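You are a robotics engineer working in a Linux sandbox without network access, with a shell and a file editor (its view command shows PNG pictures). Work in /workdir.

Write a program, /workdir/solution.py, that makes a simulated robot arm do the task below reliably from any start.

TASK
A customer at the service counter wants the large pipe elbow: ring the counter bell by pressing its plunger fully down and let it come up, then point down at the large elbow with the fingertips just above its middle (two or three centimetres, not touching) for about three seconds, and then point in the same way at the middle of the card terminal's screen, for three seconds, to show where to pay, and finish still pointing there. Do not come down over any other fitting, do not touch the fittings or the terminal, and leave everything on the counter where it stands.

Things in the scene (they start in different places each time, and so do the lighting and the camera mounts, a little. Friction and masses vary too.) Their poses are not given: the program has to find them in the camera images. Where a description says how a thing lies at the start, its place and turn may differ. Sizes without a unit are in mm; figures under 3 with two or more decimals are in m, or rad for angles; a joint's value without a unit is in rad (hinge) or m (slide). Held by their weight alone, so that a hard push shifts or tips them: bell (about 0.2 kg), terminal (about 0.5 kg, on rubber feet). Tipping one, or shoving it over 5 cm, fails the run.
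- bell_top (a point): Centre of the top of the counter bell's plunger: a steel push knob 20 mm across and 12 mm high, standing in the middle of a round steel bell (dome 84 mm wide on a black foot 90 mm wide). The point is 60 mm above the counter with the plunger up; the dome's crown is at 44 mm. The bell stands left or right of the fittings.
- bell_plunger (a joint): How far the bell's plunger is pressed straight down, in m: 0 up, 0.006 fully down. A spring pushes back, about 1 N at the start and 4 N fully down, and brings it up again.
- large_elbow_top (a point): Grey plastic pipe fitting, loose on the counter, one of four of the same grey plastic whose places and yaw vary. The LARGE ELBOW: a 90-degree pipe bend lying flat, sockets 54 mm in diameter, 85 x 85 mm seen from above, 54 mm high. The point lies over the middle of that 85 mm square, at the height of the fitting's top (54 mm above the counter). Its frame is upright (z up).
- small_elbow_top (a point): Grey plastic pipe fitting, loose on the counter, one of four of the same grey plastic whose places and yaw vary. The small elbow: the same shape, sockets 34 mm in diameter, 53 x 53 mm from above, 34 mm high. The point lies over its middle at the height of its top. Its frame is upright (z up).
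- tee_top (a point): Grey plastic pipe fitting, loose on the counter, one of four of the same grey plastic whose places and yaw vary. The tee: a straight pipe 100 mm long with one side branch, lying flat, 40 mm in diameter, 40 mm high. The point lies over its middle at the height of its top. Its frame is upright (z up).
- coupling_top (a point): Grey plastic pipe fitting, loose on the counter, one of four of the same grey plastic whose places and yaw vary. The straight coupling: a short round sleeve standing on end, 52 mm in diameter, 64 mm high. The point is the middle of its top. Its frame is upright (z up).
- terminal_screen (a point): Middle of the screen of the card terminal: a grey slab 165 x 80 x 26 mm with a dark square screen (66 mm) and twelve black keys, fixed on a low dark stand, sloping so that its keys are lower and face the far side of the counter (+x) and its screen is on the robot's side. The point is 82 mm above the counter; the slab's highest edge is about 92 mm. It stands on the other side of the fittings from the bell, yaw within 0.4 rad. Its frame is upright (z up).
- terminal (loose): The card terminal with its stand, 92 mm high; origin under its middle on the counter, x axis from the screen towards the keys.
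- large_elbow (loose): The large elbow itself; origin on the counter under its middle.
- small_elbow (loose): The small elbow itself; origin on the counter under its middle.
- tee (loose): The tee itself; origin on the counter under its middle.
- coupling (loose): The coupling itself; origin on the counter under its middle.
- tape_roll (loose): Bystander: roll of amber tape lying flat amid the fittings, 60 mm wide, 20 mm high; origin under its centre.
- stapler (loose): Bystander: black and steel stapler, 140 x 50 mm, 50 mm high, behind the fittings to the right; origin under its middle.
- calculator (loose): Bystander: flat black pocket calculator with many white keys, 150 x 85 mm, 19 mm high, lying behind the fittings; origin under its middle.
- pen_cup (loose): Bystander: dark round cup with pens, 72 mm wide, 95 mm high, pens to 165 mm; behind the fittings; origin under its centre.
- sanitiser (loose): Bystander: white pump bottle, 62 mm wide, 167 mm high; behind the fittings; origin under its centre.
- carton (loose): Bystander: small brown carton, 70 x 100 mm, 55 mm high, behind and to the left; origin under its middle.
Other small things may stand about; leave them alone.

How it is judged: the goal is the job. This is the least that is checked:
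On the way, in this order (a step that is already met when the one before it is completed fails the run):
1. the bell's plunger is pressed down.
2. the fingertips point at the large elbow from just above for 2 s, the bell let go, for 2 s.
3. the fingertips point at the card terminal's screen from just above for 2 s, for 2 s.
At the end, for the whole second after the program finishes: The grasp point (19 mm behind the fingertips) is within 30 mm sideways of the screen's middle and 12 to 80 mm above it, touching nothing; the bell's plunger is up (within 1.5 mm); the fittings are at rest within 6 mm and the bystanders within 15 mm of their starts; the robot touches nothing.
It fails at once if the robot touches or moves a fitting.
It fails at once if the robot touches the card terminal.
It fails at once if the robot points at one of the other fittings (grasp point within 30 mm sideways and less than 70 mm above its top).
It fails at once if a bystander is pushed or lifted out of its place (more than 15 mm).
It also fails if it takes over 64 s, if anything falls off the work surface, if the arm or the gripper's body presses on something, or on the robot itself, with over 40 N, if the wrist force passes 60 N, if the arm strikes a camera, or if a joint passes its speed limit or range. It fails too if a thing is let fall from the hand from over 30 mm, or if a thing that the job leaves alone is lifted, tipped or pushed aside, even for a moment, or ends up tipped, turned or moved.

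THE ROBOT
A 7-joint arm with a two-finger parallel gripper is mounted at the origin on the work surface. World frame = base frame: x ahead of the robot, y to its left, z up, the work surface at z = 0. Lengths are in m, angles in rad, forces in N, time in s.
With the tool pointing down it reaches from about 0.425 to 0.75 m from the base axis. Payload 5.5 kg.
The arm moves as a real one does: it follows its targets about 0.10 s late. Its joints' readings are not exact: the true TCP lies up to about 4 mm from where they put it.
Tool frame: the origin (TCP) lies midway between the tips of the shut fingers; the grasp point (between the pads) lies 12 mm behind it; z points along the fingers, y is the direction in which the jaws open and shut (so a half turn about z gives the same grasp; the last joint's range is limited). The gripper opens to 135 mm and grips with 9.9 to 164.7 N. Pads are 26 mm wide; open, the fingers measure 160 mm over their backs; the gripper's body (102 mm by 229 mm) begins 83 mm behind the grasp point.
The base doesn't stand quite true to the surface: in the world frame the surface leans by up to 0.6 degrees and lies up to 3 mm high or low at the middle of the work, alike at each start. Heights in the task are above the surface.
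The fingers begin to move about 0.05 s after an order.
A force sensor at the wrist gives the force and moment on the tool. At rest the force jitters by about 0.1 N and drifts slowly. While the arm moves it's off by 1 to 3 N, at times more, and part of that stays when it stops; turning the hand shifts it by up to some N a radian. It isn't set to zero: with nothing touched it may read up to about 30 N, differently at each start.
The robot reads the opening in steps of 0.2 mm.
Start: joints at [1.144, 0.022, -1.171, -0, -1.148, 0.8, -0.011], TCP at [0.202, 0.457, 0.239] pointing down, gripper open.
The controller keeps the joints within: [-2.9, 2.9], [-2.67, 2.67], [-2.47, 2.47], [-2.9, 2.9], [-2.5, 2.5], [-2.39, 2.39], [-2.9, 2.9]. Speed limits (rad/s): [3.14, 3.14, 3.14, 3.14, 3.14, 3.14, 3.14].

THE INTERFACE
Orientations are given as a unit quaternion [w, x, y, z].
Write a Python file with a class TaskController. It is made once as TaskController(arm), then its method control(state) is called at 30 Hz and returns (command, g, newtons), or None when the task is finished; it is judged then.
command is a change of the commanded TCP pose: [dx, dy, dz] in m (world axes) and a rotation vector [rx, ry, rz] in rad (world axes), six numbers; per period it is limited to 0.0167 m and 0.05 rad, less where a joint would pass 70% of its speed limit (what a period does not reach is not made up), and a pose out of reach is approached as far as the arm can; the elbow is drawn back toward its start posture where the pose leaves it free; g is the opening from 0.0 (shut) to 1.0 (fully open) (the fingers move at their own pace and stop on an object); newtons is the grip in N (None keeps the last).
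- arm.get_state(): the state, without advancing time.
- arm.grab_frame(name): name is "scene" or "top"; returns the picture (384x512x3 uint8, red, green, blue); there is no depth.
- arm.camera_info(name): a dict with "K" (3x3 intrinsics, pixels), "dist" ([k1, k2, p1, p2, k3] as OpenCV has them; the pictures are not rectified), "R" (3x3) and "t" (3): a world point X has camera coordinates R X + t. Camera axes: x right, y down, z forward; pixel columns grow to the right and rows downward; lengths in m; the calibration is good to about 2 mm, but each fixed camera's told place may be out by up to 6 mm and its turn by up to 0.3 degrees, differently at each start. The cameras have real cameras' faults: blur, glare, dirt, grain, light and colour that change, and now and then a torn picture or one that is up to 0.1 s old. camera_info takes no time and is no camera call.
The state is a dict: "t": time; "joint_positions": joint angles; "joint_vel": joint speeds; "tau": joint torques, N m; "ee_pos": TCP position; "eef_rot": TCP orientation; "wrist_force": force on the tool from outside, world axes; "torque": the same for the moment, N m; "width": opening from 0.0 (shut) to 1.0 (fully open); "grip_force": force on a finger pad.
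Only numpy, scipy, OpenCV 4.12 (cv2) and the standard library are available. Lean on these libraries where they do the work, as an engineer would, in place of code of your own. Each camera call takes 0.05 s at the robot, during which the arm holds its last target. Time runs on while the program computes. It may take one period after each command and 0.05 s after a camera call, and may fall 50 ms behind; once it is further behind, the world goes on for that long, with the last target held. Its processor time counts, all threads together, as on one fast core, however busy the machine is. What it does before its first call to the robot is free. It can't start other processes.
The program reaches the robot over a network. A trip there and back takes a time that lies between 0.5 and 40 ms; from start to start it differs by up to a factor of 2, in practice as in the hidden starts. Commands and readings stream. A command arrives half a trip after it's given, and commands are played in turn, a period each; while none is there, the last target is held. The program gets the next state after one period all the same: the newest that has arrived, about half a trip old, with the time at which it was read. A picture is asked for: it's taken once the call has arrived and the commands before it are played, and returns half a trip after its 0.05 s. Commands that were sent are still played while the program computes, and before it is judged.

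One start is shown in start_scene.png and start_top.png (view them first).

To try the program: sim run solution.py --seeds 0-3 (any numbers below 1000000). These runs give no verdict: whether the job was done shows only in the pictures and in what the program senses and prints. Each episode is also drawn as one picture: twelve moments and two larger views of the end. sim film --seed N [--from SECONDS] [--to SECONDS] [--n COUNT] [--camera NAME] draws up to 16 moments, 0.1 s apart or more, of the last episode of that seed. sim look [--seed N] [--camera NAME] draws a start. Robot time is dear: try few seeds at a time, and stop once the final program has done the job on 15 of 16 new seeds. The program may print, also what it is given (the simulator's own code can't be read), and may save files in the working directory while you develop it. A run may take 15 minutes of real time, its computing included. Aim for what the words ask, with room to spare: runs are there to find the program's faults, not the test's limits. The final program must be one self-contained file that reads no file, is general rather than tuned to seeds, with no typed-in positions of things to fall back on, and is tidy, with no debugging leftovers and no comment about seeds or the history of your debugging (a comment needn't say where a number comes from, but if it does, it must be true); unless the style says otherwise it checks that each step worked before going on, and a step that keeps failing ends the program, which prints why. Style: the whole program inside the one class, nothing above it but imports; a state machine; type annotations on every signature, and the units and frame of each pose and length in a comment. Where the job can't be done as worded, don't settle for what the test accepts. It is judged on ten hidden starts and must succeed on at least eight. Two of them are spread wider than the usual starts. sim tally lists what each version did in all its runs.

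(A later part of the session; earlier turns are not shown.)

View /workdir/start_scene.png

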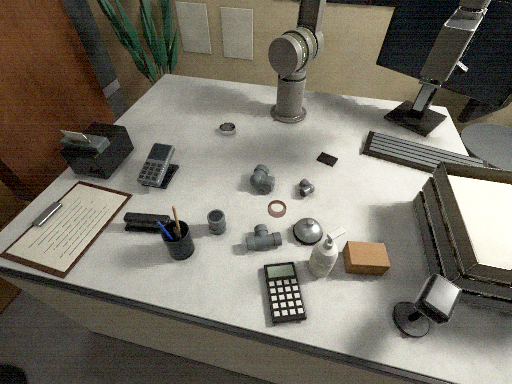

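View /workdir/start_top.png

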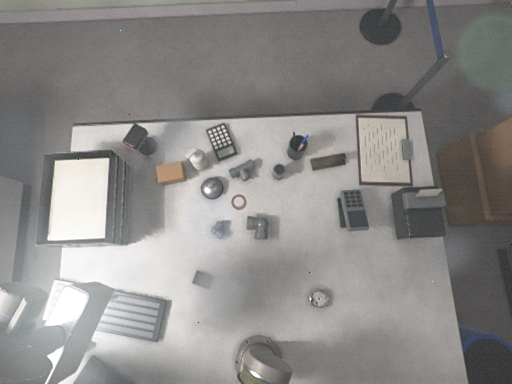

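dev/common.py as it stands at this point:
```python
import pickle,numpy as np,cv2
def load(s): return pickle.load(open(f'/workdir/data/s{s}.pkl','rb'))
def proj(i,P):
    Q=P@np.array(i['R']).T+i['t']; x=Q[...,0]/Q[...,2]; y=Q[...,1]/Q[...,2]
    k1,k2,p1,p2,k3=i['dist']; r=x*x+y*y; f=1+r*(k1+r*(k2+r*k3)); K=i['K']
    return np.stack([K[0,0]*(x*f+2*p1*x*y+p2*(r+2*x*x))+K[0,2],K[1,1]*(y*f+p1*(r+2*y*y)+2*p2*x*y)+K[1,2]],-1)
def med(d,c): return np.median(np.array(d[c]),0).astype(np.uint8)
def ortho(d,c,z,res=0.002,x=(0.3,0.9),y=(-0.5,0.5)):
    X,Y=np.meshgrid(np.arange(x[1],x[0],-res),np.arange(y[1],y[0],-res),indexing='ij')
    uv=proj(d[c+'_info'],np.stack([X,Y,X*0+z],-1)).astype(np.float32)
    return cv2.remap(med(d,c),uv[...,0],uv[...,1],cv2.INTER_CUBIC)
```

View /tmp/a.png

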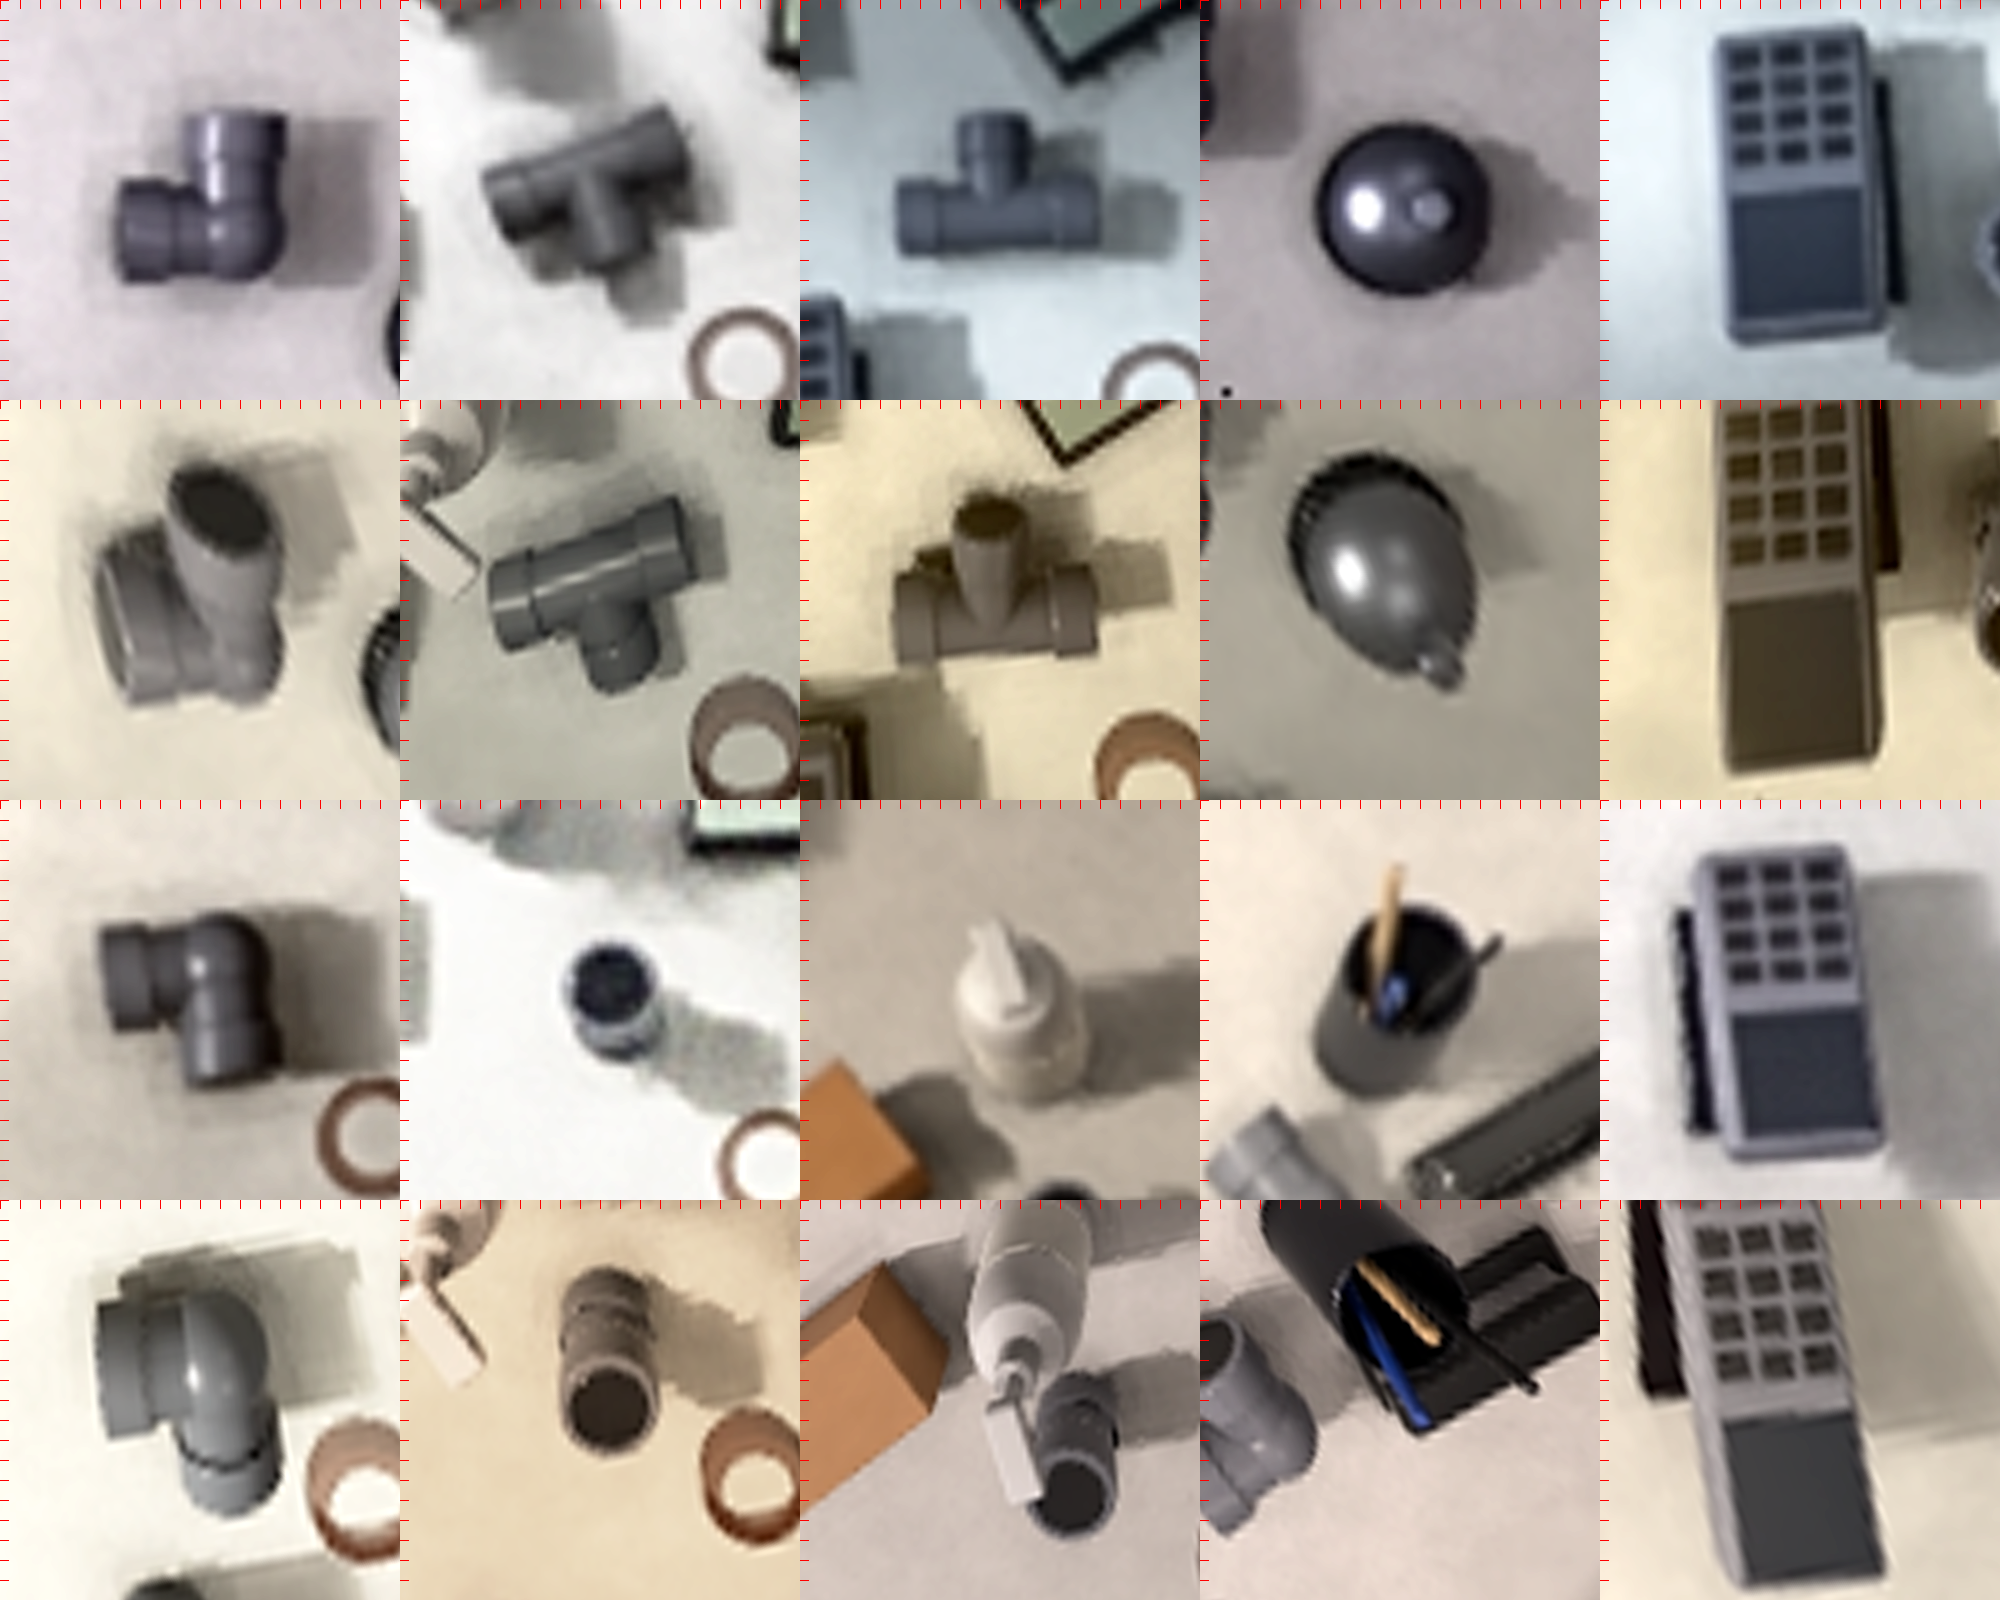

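```bash
cd /workdir/dev; cat > per.py <<'E'
from common import *
import time
from scipy.spatial.transform import Rotation as Rot
from scipy import ndimage
def disc(c,axis,r,n=20):
    a=np.linspace(0,2*np.pi,n,endpoint=False); p=np.zeros((n,3)); p[:,(axis+1)%3]=r*np.cos(a); p[:,(axis+2)%3]=r*np.sin(a); return p+c
def rod(c,axis,a,b,r):
    e=np.eye(3)[axis]; return np.vstack([disc(c+a*e,axis,r),disc(c+b*e,axis,r)])
def dome(c,r,h,lo=0):
    return np.vstack([disc(np.array(c)+[0,0,h*np.sin(a)],2,r*np.cos(a)) for a in np.linspace(lo,np.pi/2,7)])
def box(c,s): return np.array([[x,y,z] for x in(-.5,.5) for y in(-.5,.5) for z in (-.5,.5)])*s+c
def models(tilt=.3,sx=-42,kx=16,kp=17,ky=22,stand=(0,110,70,10),foot=8,dz=8,knob=.5):
    M={}; O=np.zeros(3)
    for n,k in(('large',1),('small',.625)):
        c=np.array([-15.5,-15.5,27]); P=[(dome(c,23,23,-np.pi/2),1,None)]
        for a in(0,1): P+=[(rod(c,a,0,58,23),1,None),(rod(c,a,34,58,27),1,None)]
        for a in(0,1): P+=[(disc(c+58*np.eye(3)[a],a,20),1.7,np.eye(3)[a])]
        M[n]=dict(parts=[(p*k,s,f) for p,s,f in P],z=27*k,yaws=np.arange(24)*np.pi/12)
    c=np.array([0,-15.,20]); P=[(rod(c,0,-50,50,17),1,None),(rod(c,1,0,50,17),1,None),(rod(c,0,-50,-31,20),1,None),(rod(c,0,31,50,20),1,None),(rod(c,1,31,50,20),1,None)]
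    for a,s in((0,1),(0,-1),(1,1)): e=np.eye(3)[a]*s; P+=[(disc(c+50*e,a,15),1.7,e)]
    M['tee']=dict(parts=P,z=20,yaws=np.arange(24)*np.pi/12)
    M['coupling']=dict(parts=[(rod(O,2,0,64,24),1,None),(rod(O,2,28,36,26),1,None),(disc([0,0,64],2,19),1.9,None)],z=40,yaws=np.zeros(1))
    M['bell']=dict(parts=[(rod(O,2,0,foot,45),2,None),(dome([0,0,dz],42,44-dz),1,None),(rod(O,2,48,60,10),.8,None)],z=20,yaws=np.zeros(1))
    R=Rot.from_rotvec([0,tilt,0]); T=lambda p:R.apply(p-[sx,0,0])+[0,0,82]
    P=[(box([stand[0]+38,0,stand[3]/2],stand[1:]),2,None),(T(box([0,0,-13],[165,80,26])),1,None),(T(box([sx,0,0],[66,66,0])),1.6,None)]
    P+=[(T(box([kx+kp*i,ky*j,1],[11,16,2])),1.8,None) for i in range(4) for j in(-1,0,1)]
    M['terminal']=dict(parts=P,z=70,yaws=np.linspace(-.5,.5,9))
    M['cup']=dict(parts=[(rod(O,2,0,95,36),1.5,None),(disc([0,0,95],2,32),2,None)],z=50,yaws=np.zeros(1))
    for m in M.values():
        m['parts']=[(p/1000,s,f) for p,s,f in m['parts']]; m['z']/=1000
    return M
PW=0.5
def edges(im,sig=0.8):
    im=cv2.GaussianBlur(im,(0,0),sig); gx,gy=cv2.Sobel(im,-1,1,0,scale=1/8),cv2.Sobel(im,-1,0,1,scale=1/8)
    k=(gx*gx+gy*gy+0.01**2)**(-(1-PW)/2)
    return cv2.merge([gx*k,gy*k])
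class View:
    def __init__(s,d,c):
        s.i=d[c+'_info']; s.C=-np.array(s.i['R']).T@s.i['t']
        g=np.sort(np.array(d[c],np.float32).mean(3),0)[1:-1].mean(0); s.L=np.log(g+10)
    def patch(s,xy,z,n,res):
        a=np.arange(-n,n+1)*res; X,Y=np.meshgrid(xy[0]+a,xy[1]+a,indexing='ij')
        uv=proj(s.i,np.stack([X,Y,X*0+z],-1)).astype(np.float32)
        return cv2.remap(s.L,uv[...,0],uv[...,1],cv2.INTER_CUBIC,borderMode=cv2.BORDER_REPLICATE)
    def outline(s,m,xy,yaw):
        c,n=np.cos(yaw),np.sin(yaw); R=np.array([[c,-n,0],[n,c,0],[0,0,1]]); C=s.C-[*xy,0]; out=[]
        for p,sh,f in m['parts']:
            if f is not None and (R@f)@C<=0: continue
            p=p@R.T; out.append((C[:2]+(p[:,:2]-C[:2])*((C[2]-m['z'])/(C[2]-p[:,2:])),sh))
        return out
    def match(s,m,xy,yaws,reach,res):
        outs=[s.outline(m,xy,y) for y in yaws]
        n=int(max(abs(p).max() for o in outs for p,_ in o)/res)+5; k=int(round(reach/res))
        sig=max(.7,0.0024/res)
        G=edges(s.patch(xy,m['z'],n+k,res),sig*.8); E=(G*G).sum(2); S=[]
        for o in outs:
            im=np.zeros((3*(2*n+1),)*2,np.uint8)
            for p,sh in o:
                cv2.fillConvexPoly(im,cv2.convexHull(np.rint(((p[:,::-1]/res+n)*3+1)*16).astype(np.int32)),int(sh*100),cv2.LINE_8,4)
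            im=cv2.resize(im,(2*n+1,)*2,interpolation=cv2.INTER_AREA).astype(np.float32)*-.008
            T=edges(im,sig); W=(cv2.GaussianBlur(im,(0,0),sig)<-.02).astype(np.float32)
            S.append(cv2.matchTemplate(G,T,cv2.TM_CCORR)/np.sqrt((cv2.matchTemplate(E,W,cv2.TM_CCORR)+1e-3*W.sum())*(T*T).sum()))
        return np.array(S)
def cands(V,m,N=5):
    res=.004; out=[]
    for x in(.36,.54,.72):
        for y in np.arange(-2.5,3)*.18:
            S=sum(ndimage.maximum_filter(v.match(m,(x,y),m['yaws'],.096,res),(1,3,3)) for v in V)/2
            B=S.max(0); A=S.argmax(0)
            for i,j in np.argwhere(B==ndimage.maximum_filter(B,9)):
                out.append((B[i,j],x+(i-24)*res,y+(j-24)*res,m['yaws'][A[i,j]]))
    out.sort(reverse=True); keep=[]
    for o in out:
        if all(np.hypot(o[1]-k[1],o[2]-k[2])>.03 for k in keep): keep.append(o)
        if len(keep)==N:break
    return keep
def refine(V,m,xy,yaw):
    res=.002; yaws=yaw+(np.linspace(-.16,.16,9) if len(m['yaws'])>1 else np.zeros(1))
    S=[v.match(m,xy,yaws,.016,res) for v in V]
    a=sum(s.max((1,2)) for s in S).argmax(); P=[];sc=[]
    for s in S:
        u=cv2.resize(s[a],None,fx=5,fy=5,interpolation=cv2.INTER_CUBIC); ij=np.unravel_index(u.argmax(),u.shape)
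        P.append(np.array(xy)+(np.array(ij)-42)*res/5); sc.append(u.max())
    return dict(s=np.mean(sc),sc=sc,xy=np.mean(P,0),P=P,yaw=yaws[a])
def run(s):
    cv2.setNumThreads(1)
    d=load(s); V=[View(d,c) for c in('top','scene')]; M=models(); t=time.process_time(); R={}
    for n,m in M.items():
        R[n]=sorted([refine(V,m,c[1:3],c[3]) for c in cands(V,m)],key=lambda r:-r['s'])
    return R,time.process_time()-t
if __name__=='__main__':
    from multiprocessing import Pool
    A=Pool(4).map(run,range(28)); pickle.dump(A,open('/tmp/A.pkl','wb'))
    for s,(R,t) in enumerate(A):
        print(s,'%.1f'%t,' | '.join('%s %.2f %.2f d%2.0f'%(n[:4],r[0]['s'],r[1]['s'],1000*np.linalg.norm(r[0]['P'][0]-r[0]['P'][1])) for n,r in R.items()))
    for k in range(2):
        T=[]
        for s in range(14*k,14*k+14):
            im=ortho(load(s),'top',.03); cv2.putText(im,str(s),(5,20),0,.7,(255,0,0),2)
            for n,r in A[s][0].items():
                x,y=r[0]['xy']; p=(int((.5-y)/.002),int((.9-x)/.002)); cv2.circle(im,p,2,(255,0,0),-1); cv2.putText(im,n[:4],p,0,.5,(255,255,0),1)
            T.append(im[:300,:500])
        T+=[T[0]*0]*2
        cv2.imwrite(f'/tmp/o{k}.png',np.vstack([np.hstack(T[i:i+4]) for i in range(0,16,4)])[...,::-1])
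E
OMP_NUM_THREADS=1 OPENBLAS_NUM_THREADS=1 python3 per.py
```

View /tmp/o0.png

View /tmp/o1.png

```text
0 5.1 larg 0.62 0.51 d14 | smal 0.73 0.67 d13 | tee 0.62 0.52 d22 | coup 0.87 0.59 d15 | bell 0.77 0.35 d22 | term 0.72 0.34 d18 | cup 0.68 0.47 d 8
1 5.3 larg 0.74 0.54 d14 | smal 0.73 0.73 d23 | tee 0.59 0.56 d13 | coup 0.90 0.56 d14 | bell 0.77 0.45 d10 | term 0.61 0.43 d11 | cup 0.74 0.47 d15
2 5.2 larg 0.73 0.52 d 8 | smal 0.70 0.64 d 5 | tee 0.67 0.51 d 8 | coup 0.88 0.60 d 7 | bell 0.77 0.43 d 9 | term 0.58 0.34 d13 | cup 0.68 0.44 d 6
3 5.3 larg 0.52 0.51 d15 | smal 0.69 0.68 d13 | tee 0.62 0.49 d 7 | coup 0.86 0.55 d 5 | bell 0.65 0.44 d 5 | term 0.71 0.43 d 4 | cup 0.63 0.47 d 7
4 5.3 larg 0.48 0.48 d10 | smal 0.75 0.69 d 2 | tee 0.65 0.55 d 1 | coup 0.93 0.62 d 4 | bell 0.78 0.37 d 6 | term 0.55 0.42 d10 | cup 0.64 0.48 d 5
5 5.4 larg 0.70 0.51 d 6 | smal 0.74 0.68 d 5 | tee 0.65 0.59 d 3 | coup 0.87 0.63 d 2 | bell 0.76 0.38 d 4 | term 0.74 0.47 d 6 | cup 0.65 0.47 d 8
6 5.1 larg 0.67 0.53 d 3 | smal 0.77 0.70 d 3 | tee 0.70 0.52 d 6 | coup 0.89 0.61 d 4 | bell 0.81 0.43 d 1 | term 0.58 0.41 d19 | cup 0.64 0.45 d10
7 5.3 larg 0.66 0.50 d 5 | smal 0.74 0.68 d 6 | tee 0.67 0.55 d 6 | coup 0.90 0.58 d 3 | bell 0.77 0.47 d11 | term 0.76 0.34 d 6 | cup 0.66 0.49 d 4
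8 5.5 larg 0.68 0.47 d 8 | smal 0.66 0.64 d 9 | tee 0.48 0.45 d19 | coup 0.90 0.59 d 6 | bell 0.78 0.40 d 3 | term 0.68 0.32 d 2 | cup 0.63 0.43 d10
9 5.5 larg 0.57 0.52 d18 | smal 0.78 0.67 d15 | tee 0.54 0.53 d 6 | coup 0.87 0.75 d10 | bell 0.76 0.47 d17 | term 0.60 0.29 d10 | cup 0.63 0.45 d 6
10 5.4 larg 0.67 0.48 d 5 | smal 0.71 0.67 d 8 | tee 0.59 0.53 d 7 | coup 0.87 0.59 d 5 | bell 0.76 0.41 d 4 | term 0.52 0.29 d 5 | cup 0.67 0.45 d 9
11 5.4 larg 0.67 0.50 d 4 | smal 0.75 0.68 d 4 | tee 0.72 0.51 d 6 | coup 0.90 0.55 d 6 | bell 0.77 0.36 d 3 | term 0.73 0.35 d 6 | cup 0.70 0.48 d 9
12 5.5 larg 0.59 0.53 d18 | smal 0.71 0.67 d 9 | tee 0.69 0.54 d 6 | coup 0.93 0.57 d 6 | bell 0.78 0.38 d 3 | term 0.59 0.37 d 2 | cup 0.69 0.46 d 7
13 5.5 larg 0.66 0.59 d 5 | smal 0.75 0.71 d 5 | tee 0.69 0.55 d 6 | coup 0.89 0.55 d 7 | bell 0.79 0.44 d10 | term 0.47 0.36 d28 | cup 0.68 0.45 d 5
14 5.5 larg 0.66 0.56 d 3 | smal 0.74 0.74 d11 | tee 0.56 0.53 d 9 | coup 0.91 0.67 d 4 | bell 0.79 0.40 d 1 | term 0.62 0.37 d 2 | cup 0.69 0.46 d 6
15 5.5 larg 0.78 0.61 d 3 | smal 0.79 0.79 d 3 | tee 0.67 0.56 d 3 | coup 0.92 0.64 d 3 | bell 0.79 0.48 d 2 | term 0.45 0.35 d 3 | cup 0.71 0.44 d 6
16 5.4 larg 0.55 0.52 d26 | smal 0.71 0.70 d22 | tee 0.65 0.51 d16 | coup 0.90 0.61 d17 | bell 0.75 0.39 d11 | term 0.73 0.35 d16 | cup 0.68 0.45 d19
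17 5.4 larg 0.68 0.47 d14 | smal 0.74 0.74 d12 | tee 0.58 0.45 d19 | coup 0.93 0.55 d12 | bell 0.75 0.45 d11 | term 0.62 0.38 d 8 | cup 0.68 0.46 d17
18 5.4 larg 0.50 0.47 d18 | smal 0.69 0.66 d 8 | tee 0.61 0.55 d 6 | coup 0.90 0.56 d 7 | bell 0.77 0.37 d 3 | term 0.44 0.34 d 3 | cup 0.71 0.48 d 8
19 5.4 larg 0.73 0.54 d10 | smal 0.75 0.68 d 6 | tee 0.70 0.55 d 8 | coup 0.91 0.55 d12 | bell 0.83 0.39 d14 | term 0.74 0.44 d14 | cup 0.67 0.48 d 6
20 5.5 larg 0.69 0.53 d 2 | smal 0.72 0.70 d 4 | tee 0.70 0.47 d 3 | coup 0.77 0.51 d 7 | bell 0.80 0.46 d 4 | term 0.64 0.36 d 3 | cup 0.70 0.50 d 4
21 5.5 larg 0.61 0.58 d14 | smal 0.71 0.69 d10 | tee 0.71 0.55 d10 | coup 0.91 0.60 d13 | bell 0.75 0.34 d15 | term 0.76 0.42 d12 | cup 0.75 0.50 d 8
22 5.4 larg 0.70 0.60 d 7 | smal 0.82 0.71 d 6 | tee 0.73 0.52 d 7 | coup 0.93 0.56 d 6 | bell 0.76 0.48 d 8 | term 0.68 0.47 d 8 | cup 0.72 0.56 d 8
23 5.4 larg 0.52 0.52 d 4 | smal 0.71 0.69 d26 | tee 0.57 0.47 d 9 | coup 0.88 0.58 d 7 | bell 0.75 0.44 d12 | term 0.70 0.30 d 7 | cup 0.70 0.44 d10
24 5.4 larg 0.73 0.50 d10 | smal 0.73 0.65 d22 | tee 0.64 0.50 d 7 | coup 0.84 0.57 d 9 | bell 0.78 0.45 d 7 | term 0.63 0.33 d 5 | cup 0.64 0.41 d11
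25 5.6 larg 0.69 0.55 d 4 | smal 0.68 0.66 d 8 | tee 0.58 0.51 d19 | coup 0.88 0.59 d 6 | bell 0.76 0.39 d 3 | term 0.62 0.36 d 2 | cup 0.69 0.46 d10
26 5.4 larg 0.72 0.55 d12 | smal 0.77 0.72 d27 | tee 0.63 0.55 d13 | coup 0.89 0.60 d14 | bell 0.71 0.41 d 5 | term 0.74 0.34 d10 | cup 0.72 0.47 d18
27 5.6 larg 0.63 0.50 d 8 | smal 0.62 0.59 d22 | tee 0.47 0.46 d21 | coup 0.84 0.58 d 7 | bell 0.82 0.34 d 8 | term 0.61 0.35 d 5 | cup 0.59 0.47 d 9
```

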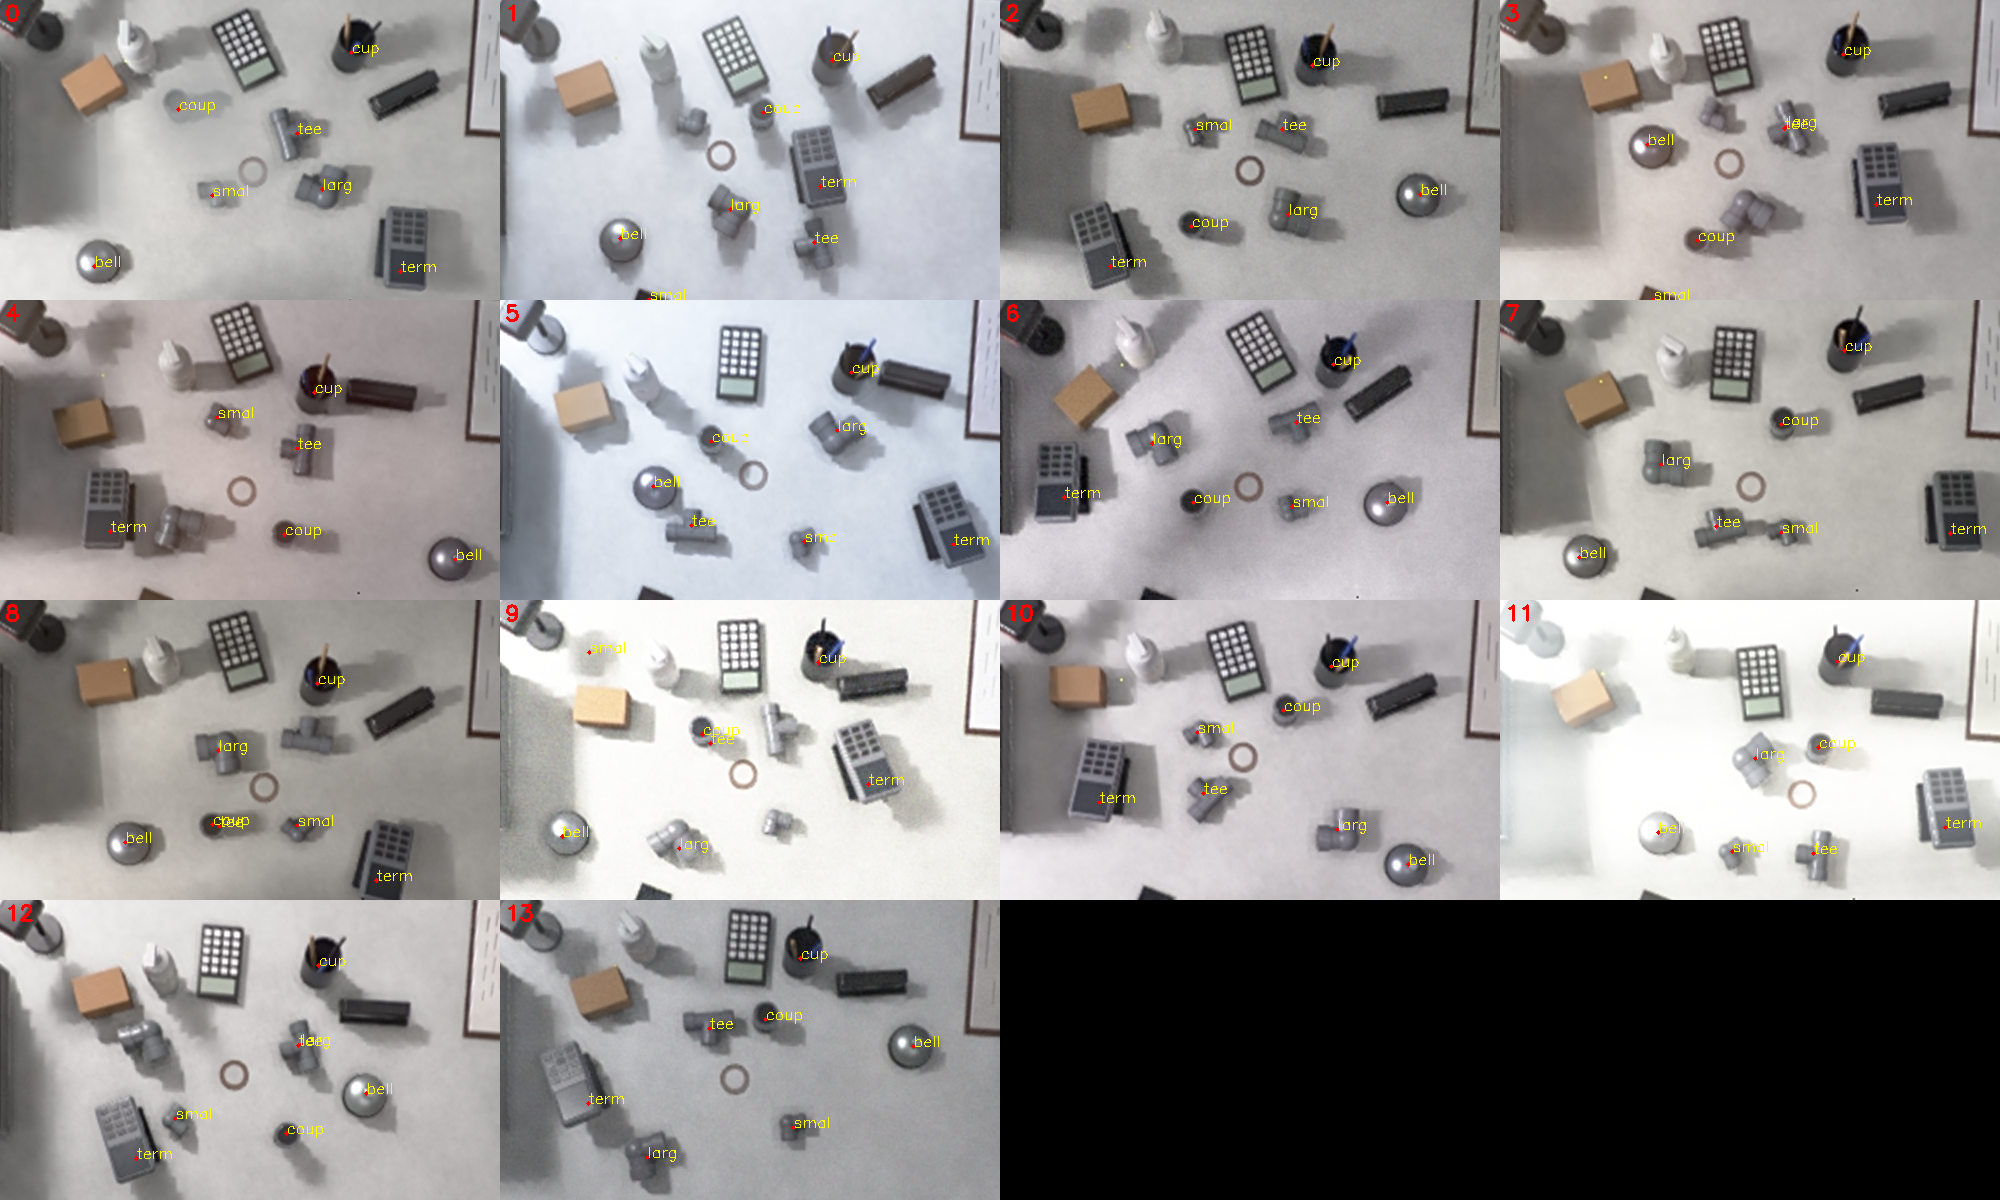

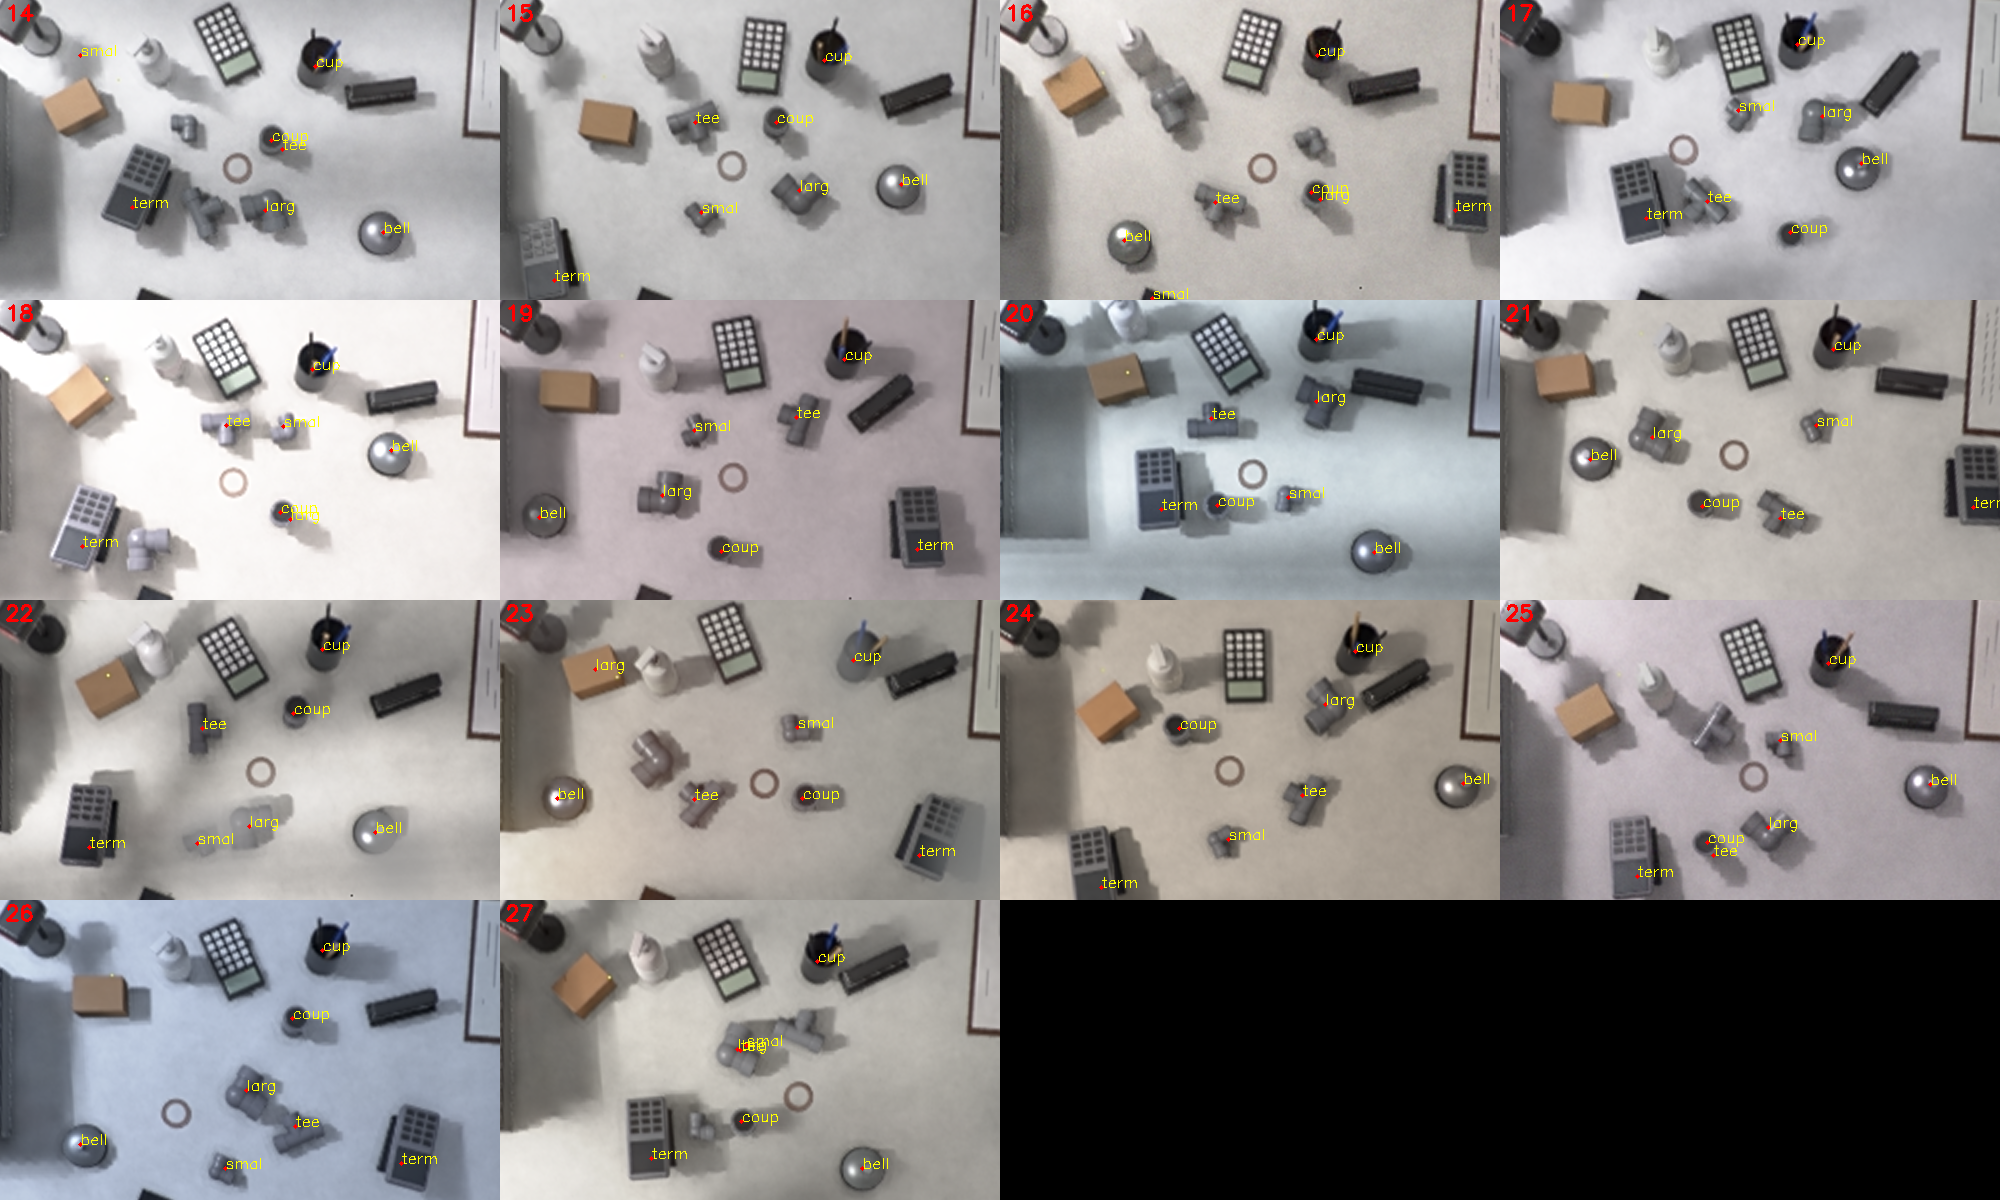

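```bash
cd /workdir/dev; cat > gt.py <<'E'
from per import *
A=pickle.load(open('/tmp/A.pkl','rb'))
fix={'large':{3:(1748,212),4:(180,528),12:(143,1045),16:(1172,102),18:(148,550),23:(1652,758)},
 'tee':{8:(308,738),9:(780,733),14:(205,212),25:(1712,728),27:(800,1030)}}
GT={}
for s in range(28):
    d=load(s); V=[View(d,c) for c in('top','scene')]; M=models(); G={n:r[0] for n,r in A[s][0].items()}
    for n in fix:
        if s in fix[n]:
            u,v=fix[n][s]; xy=(.9-(v%300)*.002,.5-(u%500)*.002)
            G[n]=max([refine(V,M[n],xy,y) for y in M[n]['yaws']],key=lambda r:r['s']); print(s,n,np.round(G[n]['sc'],2),G[n]['xy']-xy)
    GT[s]=G
pickle.dump(GT,open('gt.pkl','wb'))
T=[]
for s in range(28):
    d=load(s); V=[View(d,c) for c in('top','scene')]; g=GT[s]['large']; m=M['large']; r=[]
    for v,p in zip(V,g['P']):
        im=cv2.normalize(np.exp(v.patch(p,m['z'],100,.0008)),None,0,255,cv2.NORM_MINMAX).astype(np.uint8); im=cv2.cvtColor(im,8)
        k=np.zeros(im.shape[:2],np.uint8)
        for q,sh in v.outline(m,p,g['yaw']): cv2.fillConvexPoly(k,cv2.convexHull(np.rint(q[:,::-1]/.0008+100).astype(np.int32)),int(sh*100))
        im[cv2.Canny(k,50,100)>0]=(0,0,255); cv2.putText(im,str(s),(5,20),0,.7,(255,0,0),2); r.append(im)
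    T.append(np.hstack(r))
T+=[T[0]*0]*2
cv2.imwrite('/tmp/a.png',np.vstack([np.hstack(T[i:i+5]) for i in range(0,30,5)]))
E
python3 gt.py
```

View /tmp/a.png

```text
3 large [0.53 0.41] [-0.0034 -0.014 ]
4 large [0.52 0.46] [-0.002  -0.0078]
8 tee [0.65 0.37] [0.0118 0.0022]
9 tee [0.41 0.54] [ 0.0068 -0.0014]
12 large [0.59 0.33] [ 0.     -0.0118]
14 tee [0.49 0.56] [-0.0024 -0.0058]
16 large [0.55 0.59] [0.0028 0.0022]
18 large [0.37 0.32] [ 0.0052 -0.0156]
23 large [0.53 0.48] [-0.012  -0.0058]
25 tee [0.44 0.5 ] [0.009  0.0078]
27 tee [0.48 0.53] [ 0.0042 -0.006 ]
```

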